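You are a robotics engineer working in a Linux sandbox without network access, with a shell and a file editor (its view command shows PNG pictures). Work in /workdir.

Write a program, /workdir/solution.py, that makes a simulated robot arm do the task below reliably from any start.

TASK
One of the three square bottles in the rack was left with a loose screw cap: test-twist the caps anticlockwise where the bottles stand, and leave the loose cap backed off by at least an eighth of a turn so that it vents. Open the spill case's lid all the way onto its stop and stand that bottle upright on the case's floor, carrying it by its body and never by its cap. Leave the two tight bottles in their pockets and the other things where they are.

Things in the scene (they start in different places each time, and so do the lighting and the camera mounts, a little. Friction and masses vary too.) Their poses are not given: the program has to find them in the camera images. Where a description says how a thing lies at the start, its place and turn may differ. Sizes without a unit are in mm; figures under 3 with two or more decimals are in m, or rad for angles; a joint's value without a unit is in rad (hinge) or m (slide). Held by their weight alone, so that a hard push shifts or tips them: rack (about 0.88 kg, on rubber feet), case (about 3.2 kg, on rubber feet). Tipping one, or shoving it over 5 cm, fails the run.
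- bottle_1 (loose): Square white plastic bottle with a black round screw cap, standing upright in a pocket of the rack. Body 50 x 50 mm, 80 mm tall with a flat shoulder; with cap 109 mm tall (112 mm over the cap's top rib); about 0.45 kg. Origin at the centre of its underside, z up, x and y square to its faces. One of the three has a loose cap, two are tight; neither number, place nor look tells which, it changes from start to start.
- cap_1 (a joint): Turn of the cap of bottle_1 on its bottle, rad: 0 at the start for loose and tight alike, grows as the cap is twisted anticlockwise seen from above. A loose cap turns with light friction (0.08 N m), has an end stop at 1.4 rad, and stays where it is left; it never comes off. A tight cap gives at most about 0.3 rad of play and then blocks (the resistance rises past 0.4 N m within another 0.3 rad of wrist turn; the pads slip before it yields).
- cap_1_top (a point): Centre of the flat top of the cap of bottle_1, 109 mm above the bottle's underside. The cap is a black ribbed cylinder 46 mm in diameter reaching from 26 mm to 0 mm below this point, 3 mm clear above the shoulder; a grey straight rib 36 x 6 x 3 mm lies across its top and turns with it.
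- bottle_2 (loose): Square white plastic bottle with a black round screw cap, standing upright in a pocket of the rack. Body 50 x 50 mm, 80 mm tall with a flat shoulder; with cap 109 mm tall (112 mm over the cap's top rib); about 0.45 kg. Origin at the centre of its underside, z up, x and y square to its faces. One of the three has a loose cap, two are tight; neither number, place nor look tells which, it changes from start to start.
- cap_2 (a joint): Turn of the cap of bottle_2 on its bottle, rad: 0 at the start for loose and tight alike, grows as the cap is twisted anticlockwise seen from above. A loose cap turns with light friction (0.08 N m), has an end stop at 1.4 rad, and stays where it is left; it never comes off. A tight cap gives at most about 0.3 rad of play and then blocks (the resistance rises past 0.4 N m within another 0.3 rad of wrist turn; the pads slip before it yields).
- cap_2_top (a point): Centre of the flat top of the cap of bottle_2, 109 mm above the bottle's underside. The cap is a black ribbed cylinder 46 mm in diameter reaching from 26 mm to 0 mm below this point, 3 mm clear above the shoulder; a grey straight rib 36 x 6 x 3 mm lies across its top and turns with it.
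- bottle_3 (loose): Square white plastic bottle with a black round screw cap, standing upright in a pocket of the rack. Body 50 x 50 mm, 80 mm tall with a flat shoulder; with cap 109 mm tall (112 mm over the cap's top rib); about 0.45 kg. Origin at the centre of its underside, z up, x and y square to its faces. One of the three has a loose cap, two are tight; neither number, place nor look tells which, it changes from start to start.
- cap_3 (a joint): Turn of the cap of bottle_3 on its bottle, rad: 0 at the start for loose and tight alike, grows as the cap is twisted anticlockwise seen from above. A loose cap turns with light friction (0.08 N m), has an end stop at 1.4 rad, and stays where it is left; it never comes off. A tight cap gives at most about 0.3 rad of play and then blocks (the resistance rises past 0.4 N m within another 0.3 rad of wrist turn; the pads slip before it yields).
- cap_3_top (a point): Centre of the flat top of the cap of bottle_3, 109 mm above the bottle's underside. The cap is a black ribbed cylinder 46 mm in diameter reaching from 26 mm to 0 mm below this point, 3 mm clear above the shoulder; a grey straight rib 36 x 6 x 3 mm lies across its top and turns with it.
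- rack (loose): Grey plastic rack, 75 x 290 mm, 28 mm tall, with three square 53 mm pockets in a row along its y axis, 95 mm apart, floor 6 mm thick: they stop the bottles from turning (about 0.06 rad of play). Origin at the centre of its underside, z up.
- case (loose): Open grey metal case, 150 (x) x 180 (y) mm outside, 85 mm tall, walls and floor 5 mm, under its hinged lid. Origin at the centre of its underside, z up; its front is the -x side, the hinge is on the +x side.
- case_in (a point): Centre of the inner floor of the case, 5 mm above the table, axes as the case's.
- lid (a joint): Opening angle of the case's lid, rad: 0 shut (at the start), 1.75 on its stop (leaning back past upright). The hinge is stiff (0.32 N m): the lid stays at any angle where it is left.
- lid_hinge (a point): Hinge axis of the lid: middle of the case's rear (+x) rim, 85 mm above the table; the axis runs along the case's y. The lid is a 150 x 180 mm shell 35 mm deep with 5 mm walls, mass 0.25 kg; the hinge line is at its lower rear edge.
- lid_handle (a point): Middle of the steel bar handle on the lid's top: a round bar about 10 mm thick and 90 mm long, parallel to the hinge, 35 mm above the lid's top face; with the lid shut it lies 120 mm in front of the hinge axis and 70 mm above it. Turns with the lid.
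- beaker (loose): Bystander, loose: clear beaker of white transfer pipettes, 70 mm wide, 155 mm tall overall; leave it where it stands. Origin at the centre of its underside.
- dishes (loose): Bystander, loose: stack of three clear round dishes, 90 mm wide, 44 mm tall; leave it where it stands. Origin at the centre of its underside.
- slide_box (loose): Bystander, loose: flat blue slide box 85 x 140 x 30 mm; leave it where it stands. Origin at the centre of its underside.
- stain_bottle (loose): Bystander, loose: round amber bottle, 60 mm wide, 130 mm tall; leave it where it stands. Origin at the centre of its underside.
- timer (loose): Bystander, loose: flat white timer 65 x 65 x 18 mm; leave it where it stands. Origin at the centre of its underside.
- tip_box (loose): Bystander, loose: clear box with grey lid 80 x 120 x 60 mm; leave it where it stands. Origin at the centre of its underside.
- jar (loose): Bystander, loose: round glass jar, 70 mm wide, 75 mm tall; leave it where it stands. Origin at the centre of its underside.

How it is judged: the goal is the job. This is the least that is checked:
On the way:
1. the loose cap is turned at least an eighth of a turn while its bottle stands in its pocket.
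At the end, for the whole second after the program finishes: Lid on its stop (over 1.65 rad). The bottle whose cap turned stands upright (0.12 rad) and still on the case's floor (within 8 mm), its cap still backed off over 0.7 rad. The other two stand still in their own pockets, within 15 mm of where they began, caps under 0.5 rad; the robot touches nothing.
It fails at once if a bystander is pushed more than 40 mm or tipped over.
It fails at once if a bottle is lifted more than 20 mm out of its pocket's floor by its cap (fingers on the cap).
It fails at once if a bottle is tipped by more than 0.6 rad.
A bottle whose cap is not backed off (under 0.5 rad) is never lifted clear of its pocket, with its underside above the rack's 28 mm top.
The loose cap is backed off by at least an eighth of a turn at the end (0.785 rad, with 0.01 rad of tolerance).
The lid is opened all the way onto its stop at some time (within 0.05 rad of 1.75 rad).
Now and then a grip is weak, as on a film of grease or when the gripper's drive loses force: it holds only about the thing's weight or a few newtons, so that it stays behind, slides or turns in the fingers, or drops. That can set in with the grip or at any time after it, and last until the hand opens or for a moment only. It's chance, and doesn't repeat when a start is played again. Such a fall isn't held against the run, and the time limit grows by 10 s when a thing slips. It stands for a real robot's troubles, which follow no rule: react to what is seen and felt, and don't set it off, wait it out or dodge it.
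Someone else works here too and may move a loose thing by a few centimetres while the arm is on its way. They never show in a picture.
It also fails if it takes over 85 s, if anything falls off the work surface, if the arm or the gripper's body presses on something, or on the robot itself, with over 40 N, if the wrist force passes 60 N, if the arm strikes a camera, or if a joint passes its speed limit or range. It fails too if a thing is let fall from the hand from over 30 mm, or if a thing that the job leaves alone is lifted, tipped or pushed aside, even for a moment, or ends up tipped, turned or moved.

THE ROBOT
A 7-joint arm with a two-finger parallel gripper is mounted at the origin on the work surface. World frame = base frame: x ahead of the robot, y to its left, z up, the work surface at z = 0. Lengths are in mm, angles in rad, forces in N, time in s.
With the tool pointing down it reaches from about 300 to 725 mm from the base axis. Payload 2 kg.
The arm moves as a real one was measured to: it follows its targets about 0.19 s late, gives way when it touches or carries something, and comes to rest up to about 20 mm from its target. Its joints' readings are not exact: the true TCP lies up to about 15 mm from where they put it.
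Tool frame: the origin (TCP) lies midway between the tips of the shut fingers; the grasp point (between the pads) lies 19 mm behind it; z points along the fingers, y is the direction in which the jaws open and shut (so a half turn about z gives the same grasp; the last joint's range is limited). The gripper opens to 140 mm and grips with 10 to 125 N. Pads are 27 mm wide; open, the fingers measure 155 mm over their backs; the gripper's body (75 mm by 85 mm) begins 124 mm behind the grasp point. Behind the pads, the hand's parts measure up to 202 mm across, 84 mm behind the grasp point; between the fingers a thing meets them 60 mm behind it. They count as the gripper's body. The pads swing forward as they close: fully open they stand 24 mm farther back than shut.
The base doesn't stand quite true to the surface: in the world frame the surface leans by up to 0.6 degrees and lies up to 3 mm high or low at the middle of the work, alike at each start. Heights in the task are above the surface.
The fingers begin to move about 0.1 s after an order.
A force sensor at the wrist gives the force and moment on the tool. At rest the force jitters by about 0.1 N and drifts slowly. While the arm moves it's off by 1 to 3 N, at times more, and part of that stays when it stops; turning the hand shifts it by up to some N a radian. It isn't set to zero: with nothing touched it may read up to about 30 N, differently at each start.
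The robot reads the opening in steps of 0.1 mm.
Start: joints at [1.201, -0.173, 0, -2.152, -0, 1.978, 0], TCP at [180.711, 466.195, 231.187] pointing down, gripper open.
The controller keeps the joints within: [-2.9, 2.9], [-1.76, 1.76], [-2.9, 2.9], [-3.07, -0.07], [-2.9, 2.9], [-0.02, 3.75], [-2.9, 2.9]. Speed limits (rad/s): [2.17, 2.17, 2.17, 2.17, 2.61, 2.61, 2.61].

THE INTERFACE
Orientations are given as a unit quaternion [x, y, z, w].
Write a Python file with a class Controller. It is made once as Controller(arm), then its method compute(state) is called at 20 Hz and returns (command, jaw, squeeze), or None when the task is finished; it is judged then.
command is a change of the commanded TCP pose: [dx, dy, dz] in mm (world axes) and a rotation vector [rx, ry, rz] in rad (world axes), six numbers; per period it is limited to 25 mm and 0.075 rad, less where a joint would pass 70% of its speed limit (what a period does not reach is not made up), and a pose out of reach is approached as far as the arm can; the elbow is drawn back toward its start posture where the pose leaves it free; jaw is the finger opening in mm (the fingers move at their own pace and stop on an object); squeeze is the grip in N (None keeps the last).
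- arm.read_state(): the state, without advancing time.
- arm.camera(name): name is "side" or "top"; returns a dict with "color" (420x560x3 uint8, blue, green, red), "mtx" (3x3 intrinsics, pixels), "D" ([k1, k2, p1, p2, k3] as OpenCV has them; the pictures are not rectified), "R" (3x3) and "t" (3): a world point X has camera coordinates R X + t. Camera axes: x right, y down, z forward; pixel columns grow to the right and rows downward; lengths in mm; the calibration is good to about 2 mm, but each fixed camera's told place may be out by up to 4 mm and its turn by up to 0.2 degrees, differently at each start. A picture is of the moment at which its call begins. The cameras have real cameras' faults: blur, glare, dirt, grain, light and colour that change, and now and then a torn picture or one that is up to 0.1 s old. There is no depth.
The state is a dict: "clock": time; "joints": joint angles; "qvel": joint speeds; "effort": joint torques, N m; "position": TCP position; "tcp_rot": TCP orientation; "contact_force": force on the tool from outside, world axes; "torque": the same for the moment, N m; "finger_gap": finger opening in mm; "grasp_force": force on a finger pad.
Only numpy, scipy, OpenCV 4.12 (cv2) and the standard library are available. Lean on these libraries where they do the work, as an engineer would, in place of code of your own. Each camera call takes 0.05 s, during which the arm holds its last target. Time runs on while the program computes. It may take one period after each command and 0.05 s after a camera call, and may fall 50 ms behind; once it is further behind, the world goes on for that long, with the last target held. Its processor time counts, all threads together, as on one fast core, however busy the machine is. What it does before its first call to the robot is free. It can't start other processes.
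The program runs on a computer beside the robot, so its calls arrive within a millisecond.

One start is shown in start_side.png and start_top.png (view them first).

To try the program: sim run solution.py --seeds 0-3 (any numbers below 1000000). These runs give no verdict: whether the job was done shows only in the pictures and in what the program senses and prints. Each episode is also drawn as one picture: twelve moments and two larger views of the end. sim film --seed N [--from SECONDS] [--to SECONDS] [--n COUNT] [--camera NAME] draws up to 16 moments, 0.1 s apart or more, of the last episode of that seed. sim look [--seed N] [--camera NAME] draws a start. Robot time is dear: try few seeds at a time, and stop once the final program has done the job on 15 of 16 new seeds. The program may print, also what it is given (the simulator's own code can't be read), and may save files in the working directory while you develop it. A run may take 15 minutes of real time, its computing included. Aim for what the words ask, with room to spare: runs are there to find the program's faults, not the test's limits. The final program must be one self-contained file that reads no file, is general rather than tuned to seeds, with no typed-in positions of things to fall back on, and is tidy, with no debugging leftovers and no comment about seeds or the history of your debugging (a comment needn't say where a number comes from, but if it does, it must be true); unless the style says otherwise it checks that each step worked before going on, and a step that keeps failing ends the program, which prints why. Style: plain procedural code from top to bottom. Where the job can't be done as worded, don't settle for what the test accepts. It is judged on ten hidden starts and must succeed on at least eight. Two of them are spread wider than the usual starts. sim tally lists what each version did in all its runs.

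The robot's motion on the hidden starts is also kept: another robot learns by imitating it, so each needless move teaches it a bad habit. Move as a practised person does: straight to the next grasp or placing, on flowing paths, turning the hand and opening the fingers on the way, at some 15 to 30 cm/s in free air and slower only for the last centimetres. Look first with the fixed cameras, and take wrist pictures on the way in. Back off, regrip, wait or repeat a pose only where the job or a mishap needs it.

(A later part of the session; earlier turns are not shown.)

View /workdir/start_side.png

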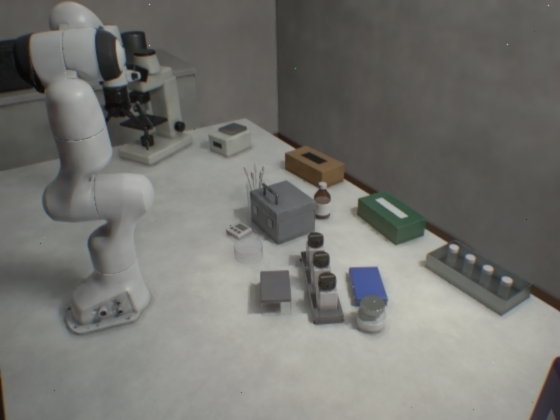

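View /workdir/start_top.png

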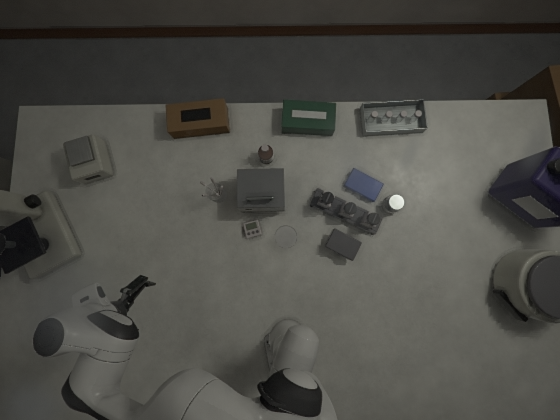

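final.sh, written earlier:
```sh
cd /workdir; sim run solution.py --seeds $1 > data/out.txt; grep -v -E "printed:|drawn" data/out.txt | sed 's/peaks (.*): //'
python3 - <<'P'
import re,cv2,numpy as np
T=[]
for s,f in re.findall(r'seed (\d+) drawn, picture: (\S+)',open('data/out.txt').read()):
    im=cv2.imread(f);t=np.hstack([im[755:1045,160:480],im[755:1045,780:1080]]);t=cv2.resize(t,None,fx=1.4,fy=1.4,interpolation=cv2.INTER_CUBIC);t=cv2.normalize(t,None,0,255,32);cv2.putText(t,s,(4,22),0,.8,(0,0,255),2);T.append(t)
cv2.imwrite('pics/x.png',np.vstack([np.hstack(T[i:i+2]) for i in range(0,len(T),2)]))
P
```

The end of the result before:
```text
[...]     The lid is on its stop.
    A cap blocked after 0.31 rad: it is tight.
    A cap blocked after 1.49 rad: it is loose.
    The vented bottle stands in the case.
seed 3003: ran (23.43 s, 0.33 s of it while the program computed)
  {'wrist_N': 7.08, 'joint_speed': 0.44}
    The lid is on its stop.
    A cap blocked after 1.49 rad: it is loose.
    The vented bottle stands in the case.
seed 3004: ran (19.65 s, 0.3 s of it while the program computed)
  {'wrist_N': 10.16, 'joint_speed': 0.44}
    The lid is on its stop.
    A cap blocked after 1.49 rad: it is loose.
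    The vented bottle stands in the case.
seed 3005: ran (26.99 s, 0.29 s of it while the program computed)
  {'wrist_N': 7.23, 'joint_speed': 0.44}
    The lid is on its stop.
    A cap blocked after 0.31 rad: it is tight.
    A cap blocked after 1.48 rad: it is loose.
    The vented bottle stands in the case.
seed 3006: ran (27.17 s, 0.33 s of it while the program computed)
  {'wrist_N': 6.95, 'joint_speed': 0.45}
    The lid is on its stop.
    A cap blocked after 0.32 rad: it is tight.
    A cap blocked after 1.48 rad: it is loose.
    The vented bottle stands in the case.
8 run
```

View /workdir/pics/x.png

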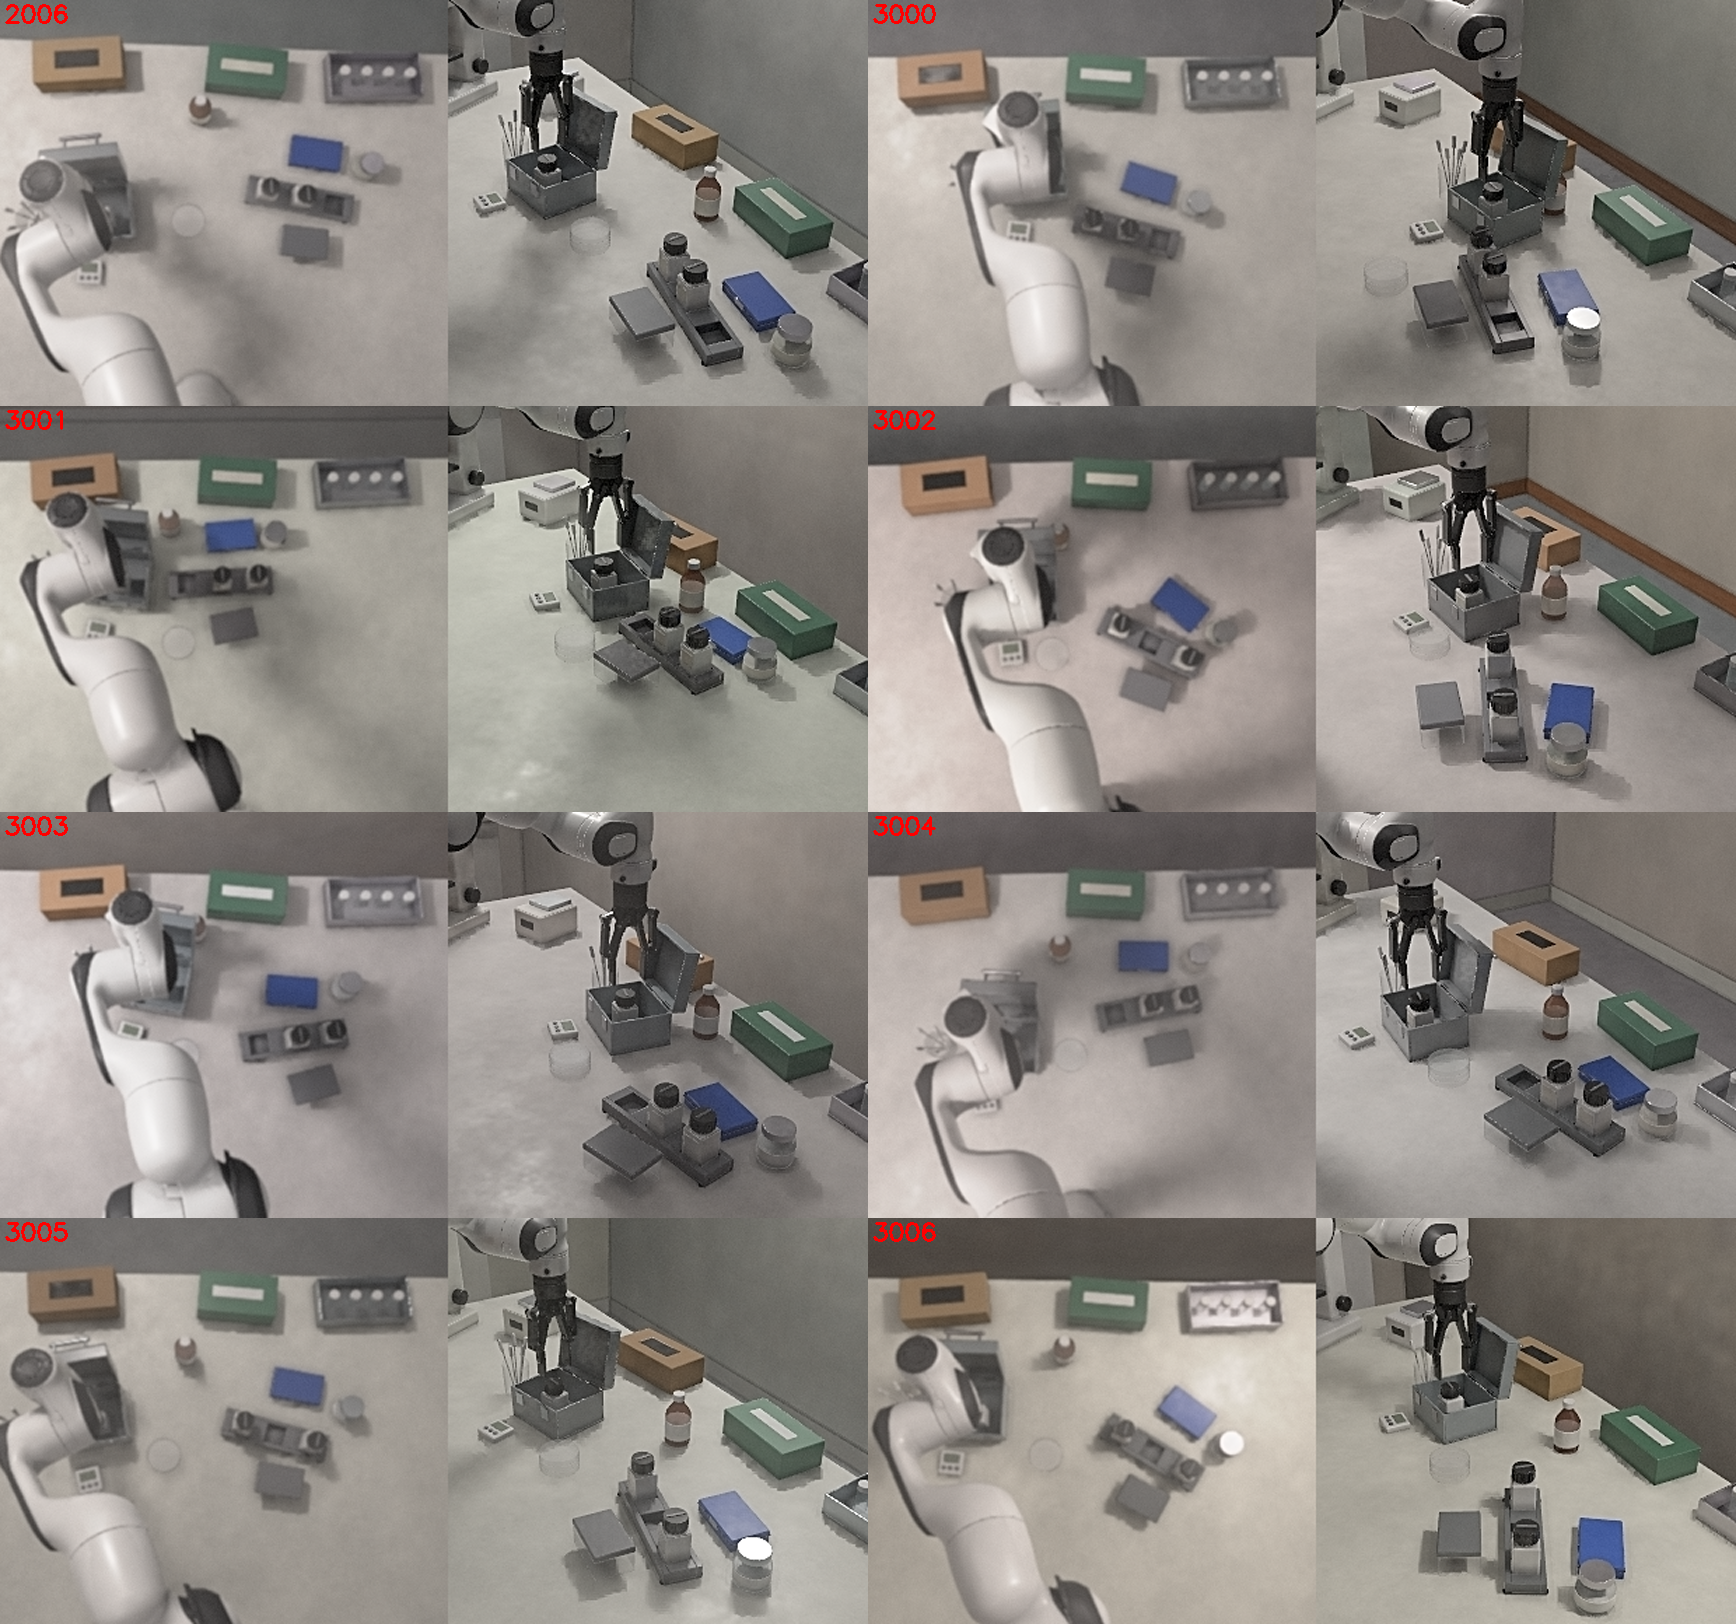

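```bash
cd /workdir && cat dev/final.sh && md5sum solution.py && bash dev/final.sh 3007-3010
```

```bash
cd /workdir && wc solution.py && cat solution.py
```

```text
cd /workdir; sim run solution.py --seeds $1 > data/out.txt; grep -v -E "printed:|drawn" data/out.txt | sed 's/peaks (.*): //'
python3 - <<'P'
import re,cv2,numpy as np
T=[]
for s,f in re.findall(r'seed (\d+) drawn, picture: (\S+)',open('data/out.txt').read()):
    im=cv2.imread(f);t=np.hstack([im[755:1045,160:480],im[755:1045,780:1080]]);t=cv2.resize(t,None,fx=1.4,fy=1.4,interpolation=cv2.INTER_CUBIC);t=cv2.normalize(t,None,0,255,32);cv2.putText(t,s,(4,22),0,.8,(0,0,255),2);T.append(t)
cv2.imwrite('pics/x.png',np.vstack([np.hstack(T[i:i+2]) for i in range(0,len(T),2)]))
P
d3fc767fcbf9e948606000621d3c6080  solution.py
seed 3007: ran (29.33 s, 0.33 s of it while the program computed)
  {'wrist_N': 6.81, 'joint_speed': 0.43}
    The lid is on its stop.
    A cap blocked after 0.31 rad: it is tight.
    A cap blocked after 0.31 rad: it is tight.
    A cap blocked after 1.49 rad: it is loose.
    The vented bottle stands in the case.
seed 3008: ran (25.1 s, 0.3 s of it while the program computed)
  {'wrist_N': 6.11, 'joint_speed': 0.45}
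    The lid is on its stop.
    A cap blocked after 1.49 rad: it is loose.
    The bottle slipped from the fingers.
    The vented bottle stands in the case.
seed 3009: ran (22.86 s, 0.31 s of it while the program computed)
  {'wrist_N': 7.07, 'joint_speed': 0.44}
    The lid is on its stop.
    A cap blocked after 1.49 rad: it is loose.
    The vented bottle stands in the case.
seed 3010: ran (23.93 s, 0.28 s of it while the program computed)
  {'wrist_N': 7.12, 'joint_speed': 0.45}
    The lid is on its stop.
    A cap blocked after 0.31 rad: it is tight.
    A cap blocked after 1.49 rad: it is loose.
    The vented bottle stands in the case.
4 run
```

```text
  820  4884 37917 solution.py
"""Open the spill case, find the loose cap by feel, vent it and stand its bottle in the case.

The job is the generator do_job(); every yield in it is one control period.
Units are mm, rad, N, N m and s. A thing's pose is (x, y, turn) as the side camera sees it.
A hand pose is (x, y, z, tilt about x, tilt about y, turn); at turn 0 the jaws open along y.
"""
from types import SimpleNamespace

import cv2
import numpy as np
from scipy.spatial.transform import Rotation

cv2.setNumThreads(1)

UP = np.array([0.0, 0.0, 1.0])
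QUARTER = np.pi / 2
PERIOD = 0.05
LOOK_EVERY = 0.19
TRIES = 3

POCKETS = (95.0, 0.0, -95.0)
CAP_WIDTH = 46.0
BODY_WIDTH = 50.0
BAR_WIDTH = 10.0
HINGE = np.array([75.0, 0.0, 85.0])
HANDLE = np.array([-120.0, 0.0, 70.0])
LID_RIM = np.array([-150.0, 0.0, 0.0])
LID_STOP = 1.75
CAP_STOP = 1.4
FULL_TWIST = CAP_STOP + 0.33

# Heights of the fingertips above the surface.
CAP_GRIP_Z = 94.0
BODY_GRIP_Z = 52.0
OVER_CAPS_Z = 135.0
CARRY_Z = 194.0  # clears the other caps even with the bottle slid down to the fingertips
OVER_LID_Z = 246.0

OPEN_JAW = 70.0
BAR_SQUEEZE = 20.0
CAP_SQUEEZE = 24.0
BODY_SQUEEZE = 35.0

# The arm: link geometry (a, d, quarter turns of twist), and joint behaviour fitted to moves in free air.
REACH = 715.0  # with the hand upright
LINKS = ((0, 333, 0), (0, 0, -1), (0, 316, 1), (82.5, 0, 1), (-82.5, 384, -1), (0, 0, 1), (88, 0, 1))
JOINT_STIFFNESS = np.array([31.0, 15.0, 53.0, 4.9, 47.0, 15.0, 17.0])
JOINT_DAMPING = np.array([4.5, 2.8, 8.9, 1.65, 5.1, 1.8, 2.2])
JOINT_FRICTION = np.array([0.23, 0.25, 0.25, 0.2, 0.8, 0.37, 0.37])
TOOL_STIFFNESS = np.repeat([55e-6, 0.83], 3)
TOOL_DAMPING = np.repeat([2.2e-6, 0.12], 3)
JOINT_INERTIA = 0.075
TOOL_INERTIA = np.array([0.2e-6, 0.3e-6, 1.15e-6, 0, 0, 0])
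ELBOW_RETURN = 0.72
JOINT_STEP_LIMIT = 0.62 * PERIOD * np.repeat([2.17, 2.61], [4, 3])
SENSOR_TO_PADS = 0.24  # m


class StepFailed(Exception):
    """A step that could not be made to work."""


# ---------------------------------------------------------------- shapes

BLACK, GREY, WHITE, STEEL = range(4)  # steel may look darker or brighter than anything else


def unit(v):
    return v / np.linalg.norm(v, axis=-1, keepdims=True)


def turn_z(angle):
    return cv2.Rodrigues(np.array([0.0, 0.0, angle]))[0]


def turn_y(angle):
    return cv2.Rodrigues(np.array([0.0, angle, 0.0]))[0]


def to_world(pose, local):
    return np.asarray(local, float) @ turn_z(pose[2]).T + [pose[0], pose[1], 0.0]


def to_local(pose, world):
    return (world - [pose[0], pose[1], 0.0]) @ turn_z(pose[2])


def on_lid(point, angle):
    """Where a point of the lid, given from the hinge, lies in the case's frame."""
    return HINGE + turn_y(angle) @ point


def prism(corners, z0, z1, tone):
    """Upright convex solid: its face planes, and points along its edges with the two faces of each."""
    n = len(corners)
    low, high = np.c_[corners, np.full(n, z0)], np.c_[corners, np.full(n, z1)]
    normals = np.vstack([unit(np.cross(np.roll(low, -1, 0) - low, UP)), -UP, UP])
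    offsets = np.r_[(normals[:n] * low).sum(1), -z0, z1]
    points, tangents, faces = [], [], []
    for i in range(n):
        j = (i + 1) % n
        for a, b, other in ((low[i], low[j], n), (high[i], high[j], n + 1), (low[j], high[j], j)):
            count = max(1, round(np.linalg.norm(b - a) / (5 if tone in (BLACK, STEEL) else 10)))
            points += [a + (b - a) * (k + 0.5) / count for k in range(count)]
            tangents += [unit(b - a)] * count
            faces += [(i, other)] * count
    return SimpleNamespace(normals=normals, offsets=offsets, points=np.array(points),
                           tangents=np.array(tangents), faces=np.array(faces), tone=tone)


def box(x, y, size_x, size_y, z0, z1, tone):
    corners = np.array([[-1, -1], [1, -1], [1, 1], [-1, 1]]) * [size_x / 2, size_y / 2]
    return prism(corners + [x, y], z0, z1, tone)


def cylinder(x, y, width, z0, z1, tone):
    a = np.arange(16) * np.pi / 8
    return prism(np.c_[np.cos(a), np.sin(a)] * width / 2 + [x, y], z0, z1, tone)


def moved(solid, rotation, shift):
    normals = solid.normals @ rotation.T
    return SimpleNamespace(normals=normals, offsets=solid.offsets + normals @ shift,
                           points=solid.points @ rotation.T + shift,
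                           tangents=solid.tangents @ rotation.T, faces=solid.faces, tone=solid.tone)


SHUT_CASE = [box(0, 0, 150, 180, 0, 120, GREY), box(-45, 0, 9, 96, 151, 159, STEEL),
             *(box(-45, y, 8, 8, 120, 150, STEEL) for y in (-38, 38))]
CASE_BODY = box(0, 0, 150, 180, 0, 85, GREY)
LID = box(-75, 0, 150, 180, 0, 35, GREY)
RACK = [box(0, 0, 75, 290, 0, 28, GREY),
        *(box(0, y, BODY_WIDTH, BODY_WIDTH, 28, 86, WHITE) for y in POCKETS),
        *(cylinder(0, y, CAP_WIDTH, 89, 115, BLACK) for y in POCKETS)]
BOTTLE_TOP = [cylinder(0, 0, CAP_WIDTH, 85, 111, BLACK)]
FINGER = [box(0, 3.75, 27, 7.5, -70, 0, BLACK), box(0, 7, 27, 14, -70, -37, BLACK)]
FINGER_LINKS = box(0, 17, 29, 36, -110, -70, BLACK)


def case_shape(lid_angle):
    return [CASE_BODY, moved(LID, turn_y(lid_angle), HINGE)] if lid_angle else SHUT_CASE


def on_fingers(parts, state):
    """The given parts of both fingers, where the joints' readings put them."""
    gap = state["finger_gap"]
    swung_back = 100 * (1 - np.sqrt(1 - (gap / 200 - 0.05) ** 2))
    hand = Rotation.from_quat(state["tcp_rot"]).as_matrix()
    return [moved(part, side, state["position"] + side @ [0, gap / 2, -swung_back])
            for side in (hand, hand @ turn_z(np.pi)) for part in parts]


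# ---------------------------------------------------------------- seeing

def first_hit(solids, eye, points):
    """For rays from the eye through the points: where each meets a solid (1 at the point), and its tone."""
    depth, tone = np.full(len(points), np.inf), np.full(len(points), WHITE)
    for solid in solids:
        slope = solid.normals @ (points - eye).T + 1e-9
        t = (solid.offsets - solid.normals @ eye)[:, None] / slope
        enter, leave = np.where(slope < 0, t, -np.inf).max(0), np.where(slope > 0, t, np.inf).min(0)
        hit = (enter < leave) & (enter < depth)
        depth[hit], tone[hit] = enter[hit], solid.tone
    return depth, tone


def visible_edges(solids, eye, others=()):
    """Edge points seen from the eye, their tangents, and which side is the brighter (0: either)."""
    points, tangents, creases = [], [], []
    for solid in solids:
        facing = (solid.normals @ eye > solid.offsets)[solid.faces].sum(1)
        seen = (facing == 1) | ((facing == 2) & (solid.tone == GREY))
        points.append(solid.points[seen])
        tangents.append(solid.tangents[seen])
        creases.append(facing[seen] == 2)
    points, tangents, creases = np.vstack(points), np.vstack(tangents), np.concatenate(creases)
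    across = np.cross(unit(points - eye), tangents)
    beside = 2.0 * unit(across)
    depth, tone = first_hit([*solids, *others], eye, np.vstack([points, points + beside, points - beside]))
    _, left, right = np.split(tone, 3)
    keep = (depth[:len(points)] > 0.998) & ((left != right) | creases) & (np.linalg.norm(across, axis=1) > 0.35)
    brighter = np.sign(left - right) * (left != STEEL) * (right != STEEL)
    return points[keep], tangents[keep], brighter[keep]


def sights_of(solids, pose, views, others=()):
    """Each view, with the edges that it has of a thing at the given pose."""
    return [(view, visible_edges(solids, to_local(pose, view.eye), others)) for view in views]


def make_view(shots):
    """A camera's geometry and its pictures' gradient, evened out for brightness and contrast."""
    K, D, R, t = (np.asarray(shots[0][key], float) for key in ("mtx", "D", "R", "t"))
    grey = np.mean([cv2.cvtColor(s["color"], cv2.COLOR_BGR2GRAY) for s in shots], axis=0, dtype=np.float32)
    if D.any():
        grey = cv2.undistort(grey, K, D)
    grey = cv2.GaussianBlur(grey, (0, 0), 0.6)
    gx, gy = (cv2.Sobel(grey, cv2.CV_32F, dx, 1 - dx, scale=0.125) for dx in (1, 0))
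    level = cv2.sqrt(cv2.blur(gx * gx + gy * gy, (9, 9)) + (0.025 * cv2.blur(grey, (15, 15)) + 0.3) ** 2)
    sharp = cv2.merge([gx / level, gy / level])
    return SimpleNamespace(KR=K @ R, eye=-R.T @ t, sharp=sharp, soft=cv2.GaussianBlur(sharp, (0, 0), 1.5))


def match(view, edges, shifts, soft=False):
    """How well the edges, moved by each of the shifts, lie on the picture's edges."""
    points, tangents, brighter = edges
    a, b = (points - view.eye) @ view.KR.T, (points + tangents - view.eye) @ view.KR.T
    along = unit(b[:, :2] / b[:, 2:] - a[:, :2] / a[:, 2:]).astype(np.float32)
    u, v, w = a.T.astype(np.float32)[:, None, :] + (view.KR @ shifts.T).astype(np.float32)[:, :, None]
    gradient = cv2.remap(view.soft if soft else view.sharp, u / w, v / w, cv2.INTER_LINEAR)
    step = gradient[..., 1] * along[:, 0] - gradient[..., 0] * along[:, 1]
    signed, unsigned = np.float32([0.85 * brighter, np.where(brighter, 0.15, 1.0)])
    return (step @ signed + np.abs(step) @ unsigned) / len(points)


def grid(span, step):
    ticks = np.arange(-span, span + step / 2, step)
    return np.stack(np.meshgrid(ticks, ticks, 0.0), -1).reshape(-1, 3)


def search(sights, pose, shifts, turns, coarse=False):
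    """Best match and its pose on a grid about a pose; sights are pairs of a view and the thing's edges."""
    scores = np.zeros((len(turns), len(shifts)))
    for view, edges in sights:
        points, tangents, brighter = (e[::max(1, len(e) // 40) if coarse else 1] for e in edges)
        for k, turn in enumerate(turns):
            placed = to_world(pose + [0, 0, turn], points), tangents @ turn_z(pose[2] + turn).T, brighter
            scores[k] += match(view, placed, shifts, coarse)
    k, i = np.unravel_index(scores.argmax(), scores.shape)
    return scores[k, i] / len(sights), pose + [*shifts[i, :2], turns[k]]


def refine(sights, pose, doubt):
    for span, step in ((doubt, 3.0), (3.6, 1.2), (1.2, 0.4)):
        score, pose = search(sights, pose, grid(span, step), np.arange(-2, 3) * step / 80)
    return score, pose


def find(name, shape, views, cell, turns):
    """Search the whole work area for a thing, cell by cell, with both cameras."""
    guesses = []
    for x in np.arange(310 + cell / 2, 750, cell):
        for y in np.arange(-440 + cell / 2, 440, cell):
            for turn in turns:
                pose = np.array([x, y, turn])
                guesses.append(search(sights_of(shape, pose, views), pose, grid(cell / 2 - 5, 10),
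                                      np.arange(-3, 4) * 0.16, coarse=True))
    guesses.sort(key=lambda guess: -guess[0])
    score, pose = max((search(sights_of(shape, pose, views), pose, grid(18, 3), np.arange(-5, 6) * 0.03)
                       for _, pose in guesses[:6]), key=lambda fit: fit[0])
    if score < 0.35:
        raise StepFailed(f"the {name} is not to be seen")
    return pose


def make_thing(shape, pose, side):
    score, pose = search(sights_of(shape, pose, [side]), pose, grid(5, 0.5), [0.0])
    return SimpleNamespace(shape=shape, pose=pose, score=score, last_seen=pose)


def survey(robot):
    """Find the case and the rack. The rack, seen by both cameras, also shows how far the two disagree."""
    views = top, side = [make_view([robot.arm.camera(name) for _ in range(2)]) for name in ("top", "side")]
    guess = find("rack", RACK, views, 220, (-0.56, 0.56))
    from_top, from_side = (refine(sights_of(RACK, guess, [view]), guess, 21)[1] for view in views)
    robot.offset = np.r_[from_side[:2] - from_top[:2], 0.0]
    top.eye = top.eye + robot.offset
    guess = find("case", case_shape(0), views, 110, (0.0,))
    return [make_thing(shape, refine(sights_of(shape, pose, views), pose, 3)[1], side)
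            for shape, pose in ((case_shape(0), guess), (RACK, from_side))]


def side_view(robot):
    return make_view([robot.arm.camera("side")])


def was_moved(thing, view):
    """Whether two pictures running have shown the thing in a new place; if so, its pose is updated."""
    sights = sights_of(thing.shape, thing.pose, [view])
    here, _ = search(sights, thing.pose, grid(1, 1), [0.0])
    before, thing.last_seen = thing.last_seen, thing.pose
    if here > 0.8 * thing.score:
        return False
    _, guess = search(sights, thing.pose, grid(64, 8), np.arange(-3, 4) * 0.1, coarse=True)
    score, pose = refine(sights, guess, 9)
    if score < max(here + 0.2, 0.6 * thing.score):
        return False
    thing.last_seen = pose
    if np.linalg.norm(pose[:2] - before[:2]) < 4:
        print(f"Something has been moved by {np.linalg.norm(pose[:2] - thing.pose[:2]):.0f} mm; following it.")
        thing.pose = pose
    return thing.pose is pose


def find_fallen_bottle(robot, others):
    """Look below the hand for an upright bottle that is not one of the others."""
    view = side_view(robot)
    pose = np.r_[(robot.pose[:3] + robot.offset)[:2], robot.pose[5] - QUARTER]
    shifts = grid(100, 4)
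    apart = np.linalg.norm(others[:, None] - to_world(pose, [0, 0, 0]) - shifts, axis=2).min(0) > 40
    score, pose = search(sights_of(BOTTLE_TOP, pose, [view]), pose, shifts[apart], [0.0])
    if score < 1.0:
        raise StepFailed("the bottle slipped from the fingers and is not seen standing")
    return make_thing(BOTTLE_TOP, pose, view)


def see_fingers(robot, view, state):
    """Update how far, across the line of sight, the fingers are from where the joints' readings put them."""
    robot.sight = unit(state["position"] - view.eye)
    right = unit(np.cross(robot.sight, UP))
    shifts = grid(24, 1) @ [right, np.cross(right, robot.sight), robot.sight]
    edges = visible_edges(on_fingers(FINGER, state), view.eye, on_fingers([FINGER_LINKS], state))
    robot.votes = 0.8 * robot.votes + np.maximum(match(view, edges, shifts), 0) ** 2
    if robot.votes.max() > 1.5:
        robot.offset = shifts[robot.votes.argmax()] + robot.sight * (robot.offset @ robot.sight)


def see_lid(case, view, least, most):
    """The lid's angle within the given bounds; the case's shape is brought up to date with it."""
    angles = np.arange(min(most, LID_STOP), min(least, LID_STOP) - 0.01, -0.04).clip(0)
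    lids = [sights_of([moved(LID, turn_y(a), HINGE)], case.pose, [view], [CASE_BODY]) for a in angles]
    angle = angles[np.argmax([search(lid, case.pose, grid(0, 1), [0.0])[0] for lid in lids])]
    case.shape = case_shape(angle)
    case.score, _ = search(sights_of(case.shape, case.pose, [view]), case.pose, grid(1, 1), [0.0])
    return angle


# ---------------------------------------------------------------- driving the arm

def hand_rotation(pose):
    return Rotation.from_euler("zxy", [-pose[5], np.pi + pose[3], pose[4]])


def read_pose(state, near_turn):
    upright = Rotation.from_matrix(Rotation.from_quat(state["tcp_rot"]).as_matrix() * [1, -1, -1])
    turn, roll, pitch = upright.as_euler("zxy")
    return np.r_[state["position"], roll, pitch, near_turn + (turn - near_turn + np.pi) % (2 * np.pi) - np.pi]
< truncated lines 339-510 >
....max()) - start[2]
    if rise > 0:
        stroke(robot, (rise + 6) * UP, 0.35 + rise / 170)
    crossing = (target - start) * [1, 1, 0, 1, 1, 1]
    if carrying and floor(np.linspace(start, target, 50)).max() > robot.goal[2]:
        back = np.r_[turn_z(open_case.pose[2])[:, 0], 0, 0, 0]
        delay_until_clear(stroke(robot, back * (crossing @ back)))
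        crossing -= back * (crossing @ back)
    delay_until_clear(stroke(robot, crossing))
    delay_until_clear(stroke(robot, target - robot.goal, 0.45 + abs(target[2] - robot.goal[2]) / 150))


def reach(robot, thing, point, turn, jaw, clear_z, open_case=None, lean=0.0):
    """Bring the open fingers down on a point of a thing, watching both on the way.

    Returns whether they got there without meeting anything.
    """
    plan_arch(robot, aim(robot, thing, point, turn, lean), clear_z, open_case)
    start, looked_at = robot.pose, 0.0
    forces = []
    while robot.strokes:
        yield from tick(robot)
        if met_something(robot, forces, [2.5, 2.5, 7]):
            print("The fingers met something on the way; backing off.")
            halt(robot, robot.pose)
            stroke(robot, 30 * UP)
            yield from wait(robot, 0.45, free=False)
            return False
        to_go = np.linalg.norm(robot.goal[:2] - robot.pose[:2])
        if jaw < robot.jaw or np.linalg.norm(robot.pose[:2] - start[:2]) > min(25, to_go - 10):
            robot.jaw = jaw
        if to_go < 150 and robot.pose[2] > robot.goal[2] + 22 and robot.state["clock"] > looked_at + LOOK_EVERY:
            looked_at, state = robot.state["clock"], robot.state
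            view = side_view(robot)
            if was_moved(thing, view):
                halt(robot, robot.point)
                plan_arch(robot, aim(robot, thing, point, turn, lean), clear_z, open_case)
            if robot.pose[2] > max(OVER_CAPS_Z + 25, robot.goal[2] + 35):
                see_fingers(robot, view, state)
            change = aim(robot, thing, point, turn, lean) - robot.goal
            if np.abs(change).max() > 0.5:
                stroke(robot, change)
    yield from settle(robot)
    return True


def holding(robot, width):
    return -2.2 < robot.state["finger_gap"] - width < 4 and robot.state["grasp_force"] > 0.5


def grip(robot, width, squeeze, least_gap):
    """Close on a thing, giving way to whichever finger touches first. Returns whether it is held."""
    jaws = turn_z(robot.pose[5])[:, 1]
    robot.squeeze, robot.force_before_grip = squeeze, side_force(robot)
    forces = [robot.force_before_grip] * 2
    while robot.jaw > width - 2 and robot.state["finger_gap"] > width + 2.5:
        robot.jaw -= 3.0
        yield from tick(robot)
        forces.append(side_force(robot))
        push = (forces[-1] - forces[-3]) @ jaws
        if robot.state["grasp_force"] > 0.05 and abs(push) > 0.2:
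            off_centre = np.sign(push) * (robot.state["finger_gap"] + 1.5 - width) / 2
            miss = off_centre + (robot.pose - robot.goal)[:3] @ jaws
            shift = jaws * miss
            if abs(robot.sight @ jaws) > 0.55:
                # The camera cannot judge along its line of sight, so the miss is mostly put down to that.
                doubt = jaws + 12 * robot.sight * (robot.sight @ jaws)
                shift = doubt * miss / (doubt @ jaws)
                robot.offset = robot.offset - shift
            robot.jaw = robot.state["finger_gap"] - 3
            stroke(robot, shift, 0.15 + abs(miss) / 40)
            break
    while robot.jaw > width + 3:
        robot.jaw -= 3.0
        yield from tick(robot)
    robot.jaw = least_gap
    for _ in range(12):
        yield from tick(robot, free=False)
        if robot.state["grasp_force"] > 0.7 * squeeze and not robot.strokes:
            if holding(robot, width):
                return True
            break
    print("The fingers did not get a firm hold.")
    return False


def let_go(robot, jaw):
    robot.jaw = jaw
    for _ in range(20):
        yield from tick(robot, free=False)
        if robot.state["finger_gap"] > jaw - 6:
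            return
    raise StepFailed("the fingers do not open")


# ---------------------------------------------------------------- the lid

def swing_lid(robot, case, point, angle, end, gripping):
    """Follow a point of the lid along its arc. Returns the angle reached and whether the stop was felt."""
    frame = turn_z(case.pose[2])
    angles = np.linspace(0, LID_STOP + 0.3, 100)
    travels = [on_lid(point, a)[0] - on_lid(point, angle)[0] for a in angles]
    start = robot.pose
    unloaded = robot.force_before_grip if gripping else side_force(robot)
    reached, speed, blocked = angle, 0.0, False
    while not blocked and angle < (end + 0.3 if end == LID_STOP else end - 0.1):
        if gripping and not holding(robot, BAR_WIDTH):
            print("The handle slipped from the fingers.")
            break
        speed = min(speed + 0.15, 1.2, max(0.2, 4.0 * (end - angle)))
        step = on_lid(point, angle + speed * PERIOD) - on_lid(point, angle)
        bar_rolling = gripping * BAR_WIDTH / 2 * speed * PERIOD * UP
        robot.goal[:3] += frame @ step + bar_rolling
        angle += speed * PERIOD
        yield from tick(robot, free=False)
        back, sideways, _ = (side_force(robot) - unloaded) @ frame
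        give_way(robot, sideways * frame[:, 1])
        reached = np.interp((robot.pose - start)[:3] @ frame[:, 0], travels, angles)
        # Near the stop it takes only about 11 N to tip the case.
        blocked = -back > np.interp(LID_STOP - reached, [0.03, 0.15, 0.45], [5.5, 8.5, 14])
    halt(robot, robot.pose - 4 * blocked * np.r_[frame[:, 0], 0, 0, 0])
    return reached, blocked and reached > LID_STOP - 0.13


def lid_lean(case):
    """How far the hand leans to work the lid: not at all if it can follow the handle all the way upright."""
    handle, rim = (np.linalg.norm(to_world(case.pose, on_lid(p, LID_STOP))[:2]) for p in (HANDLE, LID_RIM))
    return 0.0 if handle < REACH else np.clip((rim - 640) / 400, 0.03, 0.35)


def pull_lid(robot, case, angle):
    """Swing the lid by its handle: onto the stop if that is within reach, else far enough to be pushed.

    Returns the least and the most that the lid's angle can then be, by feel.
    """
    lean = lid_lean(case)
    end, jaw = (1.3, 30) if lean else (LID_STOP, 22)
    tips = on_lid(HANDLE, angle) - (20 - 12 * lean) * turn_y(-lean)[:, 2]
    felt_stop = False
    if (yield from reach(robot, case, tips, QUARTER, 44, tips[2] + 52, lean=lean)):
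        if (yield from grip(robot, BAR_WIDTH, BAR_SQUEEZE, 0)):
            angle, felt_stop = yield from swing_lid(robot, case, HANDLE, angle, end, gripping=True)
        yield from let_go(robot, jaw)
    return (LID_STOP, LID_STOP) if felt_stop else (min(angle, LID_STOP) - 0.04, angle + 0.12)


def push_lid(robot, case, angle):
    """Push the raised lid by its rim onto the stop, with the back of a finger. Returns as pull_lid does."""
    run_up, lean = angle - 0.13, lid_lean(case)
    tips = on_lid(LID_RIM, run_up) - turn_y(-lean) @ [robot.jaw / 2 + 7.5, 0, 21]
    felt_stop = False
    if (yield from reach(robot, case, tips, QUARTER, robot.jaw, OVER_LID_Z + 3 + 20 * lean, lean=lean)):
        _, felt_stop = yield from swing_lid(robot, case, LID_RIM, run_up, LID_STOP, gripping=False)
        stroke(robot, -(16 + 20 * lean) * turn_z(case.pose[2])[:, 0])
        yield from wait(robot, 0.25)
    return LID_STOP if felt_stop else angle - 0.2, LID_STOP


def open_lid(robot, case):
    angle = 0.0
    for _ in range(TRIES + 2):
        least, most = yield from (pull_lid if angle < 0.95 else push_lid)(robot, case, angle)
        angle = see_lid(case, side_view(robot), least, most)
        if least == LID_STOP:
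            print("The lid is on its stop.")
            return
    raise StepFailed("the lid does not open onto its stop")


# ---------------------------------------------------------------- the caps

def wrist_room(thing, point):
    """The most that the hand can be turned anticlockwise, from the thing's own turn, at a point of it."""
    x, y, _ = to_world(thing.pose, point)
    return np.arctan2(y, x) + 2.7 - thing.pose[2]


def twist(robot, way):
    """Turn the held cap (way 1: anticlockwise). Returns the turn at which it blocked, or infinity if it did not."""
    start, resistance = robot.pose[5], [-way * robot.state["torque"][2]]
    speed, turned, blocked = 0.0, 0.0, False
    while not blocked and way * (robot.goal[5] - start) < FULL_TWIST:
        if not holding(robot, CAP_WIDTH) or robot.state["grasp_force"] < CAP_SQUEEZE / 2:
            break
        speed = min(speed + 0.2, np.interp(turned, [0.3, 0.5, CAP_STOP - 0.35, CAP_STOP], [0.6, 1.1, 1.1, 0.35]))
        robot.goal[5] += way * speed * PERIOD
        yield from tick(robot, free=False)
        give_way(robot, side_force(robot) - robot.force_before_grip)
        turned = way * (robot.pose[5] - start)
        resistance.append(-way * robot.state["torque"][2])
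        # The sensor's zero wanders as the hand turns, so it is a quick rise that marks a block.
        blocked = resistance[-1] > min(min(resistance[-9:]) + 0.33, resistance[0] + 0.65)
    halt(robot, robot.pose)
    return turned if blocked else np.inf


def cap_is_loose(robot, rack, case, pocket):
    """Test-twist a cap. A tight one blocks early; a loose one runs on to its end stop and is left there."""
    point = [0, pocket, CAP_GRIP_Z]
    beside_lid = lid_distance(case, to_world(rack.pose, point)) < 88
    turn = min(0.8 if beside_lid else 0.1, wrist_room(rack, point) - FULL_TWIST)
    screwed_down = True
    for _ in range(TRIES):
        jaw = 80 if robot.jaw < CAP_WIDTH else OPEN_JAW  # wider until the first cap has been touched
        if not (yield from reach(robot, rack, point, turn, jaw, OVER_CAPS_Z, case)):
            continue
        if (yield from grip(robot, CAP_WIDTH, CAP_SQUEEZE, 30)):
            turned = yield from twist(robot, 1)
            loose, tight = CAP_STOP < turned < CAP_STOP + 0.21, screwed_down and turned < 0.9
            if loose or tight:
                yield from let_go(robot, OPEN_JAW)
                print(f"A cap blocked after {turned:.2f} rad: it is {'loose' if loose else 'tight'}.")
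                return loose
            print("The pads slipped on a cap; screwing it down to test it afresh.")
            yield from let_go(robot, 56)
            gripped = yield from grip(robot, CAP_WIDTH, CAP_SQUEEZE, 30)
            screwed_down = gripped and (yield from twist(robot, -1)) < FULL_TWIST
        yield from let_go(robot, OPEN_JAW)
    raise StepFailed("a cap cannot be gripped well enough to test it")


def vent_loose_cap(robot, rack, case):
    """Returns the pocket of the loose cap. The nearest cap comes first, unless the lid leaves little room there."""
    cramped = lid_distance(case, to_world(rack.pose, [0, POCKETS[0], 0])) < 88
    for pocket in POCKETS[::-1] if cramped else POCKETS:
        if (yield from cap_is_loose(robot, rack, case, pocket)):
            return pocket
    raise StepFailed("all three caps feel tight")


# ---------------------------------------------------------------- the bottle

def carry(robot, case, standing_z):
    """Bring the held bottle down on the case's floor; standing_z is the hand's height when it stands.

    Returns whether it was felt to land there, rather than lost or stopped on the way.
    """
    point = [-8, 0, standing_z + robot.offset[2] + 5]
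    turn = QUARTER * np.clip(round((robot.pose[5] - case.pose[2]) / QUARTER), 0, 1)
    plan_arch(robot, aim(robot, case, point, turn), CARRY_Z, case, carrying=True)
    looked_at, forces = 0.0, []
    while holding(robot, BODY_WIDTH) and robot.goal[2] > standing_z - 40:
        landing = np.linalg.norm(robot.goal[:3] - robot.point[:3]) < 6 and len(forces) > 10
        if landing:
            robot.goal[2] -= 25 * PERIOD
        if robot.state["grasp_force"] < BODY_SQUEEZE / 2:
            robot.squeeze = 2 * BODY_SQUEEZE
        yield from tick(robot, free=not landing)
        lifted, to_go = robot.pose[2] - standing_z, np.linalg.norm(robot.goal[:2] - robot.pose[:2])
        if met_something(robot, forces, [5, 5, 4 if landing else 7]) and to_go < 30:
            halt(robot, robot.pose)
            return lifted < 38
        if to_go < 200 and lifted > 90 and robot.state["clock"] > looked_at + LOOK_EVERY:
            looked_at = robot.state["clock"]
            if was_moved(case, side_view(robot)):
                halt(robot, robot.point)
                plan_arch(robot, aim(robot, case, point, turn), CARRY_Z, case, carrying=True)
    halt(robot, robot.point)
    return False


def move_bottle(robot, rack, case, pocket):
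    """Take the bottle by its body and stand it in the case; if it slips out, take it up from where it stands."""
    holder, point = rack, [0, pocket, BODY_GRIP_Z]
    others = to_world(rack.pose, [[0, y, 0] for y in POCKETS if y != pocket])
    for _ in range(TRIES + 1):
        turn = QUARTER if wrist_room(holder, point) > QUARTER else 0.0
        if not (yield from reach(robot, holder, point, turn, OPEN_JAW, OVER_CAPS_Z, case)):
            continue
        # The fingers may not close as far as the cap's width, so the bottle can never hang by its cap.
        firm = yield from grip(robot, BODY_WIDTH, BODY_SQUEEZE, CAP_WIDTH + 1)
        taken_at, landed, tries = robot.pose, False, 0
        while firm and holding(robot, BODY_WIDTH) and not landed:
            tries += 1
            if tries > TRIES:
                raise StepFailed("the bottle cannot be brought down on the case's floor")
            landed = yield from carry(robot, case, taken_at[2])
        yield from let_go(robot, OPEN_JAW)
        if landed:
            yield from wait(robot, stroke(robot, (OVER_CAPS_Z - robot.goal[2]) * UP).time, free=False)
            print("The vented bottle stands in the case.")
            return
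        if firm:
            print("The bottle slipped from the fingers.")
        if np.linalg.norm(robot.pose[:2] - taken_at[:2]) > 10:
            yield from wait(robot, 0.6)
            holder, point = find_fallen_bottle(robot, others), [0, 0, BODY_GRIP_Z - 3]
            if np.all(np.abs(to_local(case.pose, to_world(holder.pose, point))[:2]) < [65, 80]):
                print("It is seen standing in the case.")
                return
    raise StepFailed("the bottle cannot be held")


# ---------------------------------------------------------------- the job

def do_job(robot):
    case, rack = survey(robot)
    yield from open_lid(robot, case)
    pocket = yield from vent_loose_cap(robot, rack, case)
    yield from move_bottle(robot, rack, case, pocket)


class Controller:
    def __init__(self, arm):
        self.job = do_job(make_robot(arm))

    def compute(self, state):
        try:
            return next(self.job, None)
        except StepFailed as why:
            print("Stopped:", why)
            return None
```

View /workdir/pics/x.png

```bash
cd /workdir && cat data/out.txt | grep -A8 "seed 3008"; sim film --seed 3008 --from 14 --to 25 --n 16 --camera side
```

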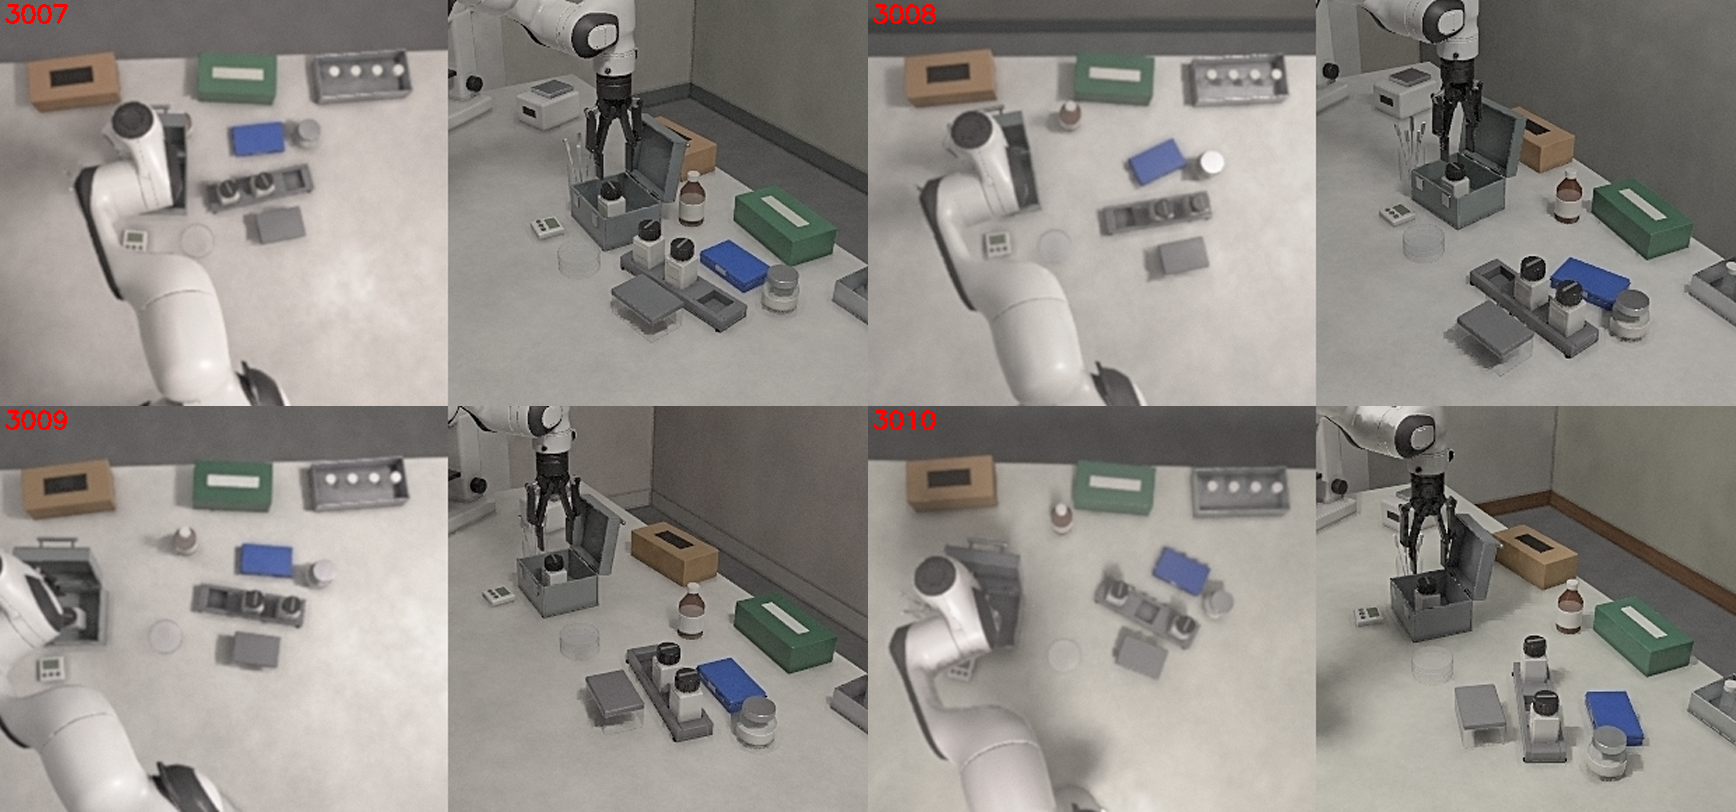

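```text
seed 3008: ran (25.1 s, 0.3 s of it while the program computed)
  peaks (forces smoothed over 0.04 s; joint_speed as a share of its limit): {'wrist_N': 6.11, 'joint_speed': 0.45}
  printed:
    The lid is on its stop.
    A cap blocked after 1.49 rad: it is loose.
    The bottle slipped from the fingers.
    The vented bottle stands in the case.
seed 3009: ran (22.86 s, 0.31 s of it while the program computed)
  peaks (forces smoothed over 0.04 s; joint_speed as a share of its limit): {'wrist_N': 7.07, 'joint_speed': 0.44}
--
seed 3008 drawn, picture: /workdir/pics/film_117_3008.png
seed 3009 drawn, picture: /workdir/pics/film_117_3009.png
seed 3010 drawn, picture: /workdir/pics/film_117_3010.png
4 run
picture: /workdir/pics/part_1_3008.png
```

View /workdir/pics/part_1_3008.png

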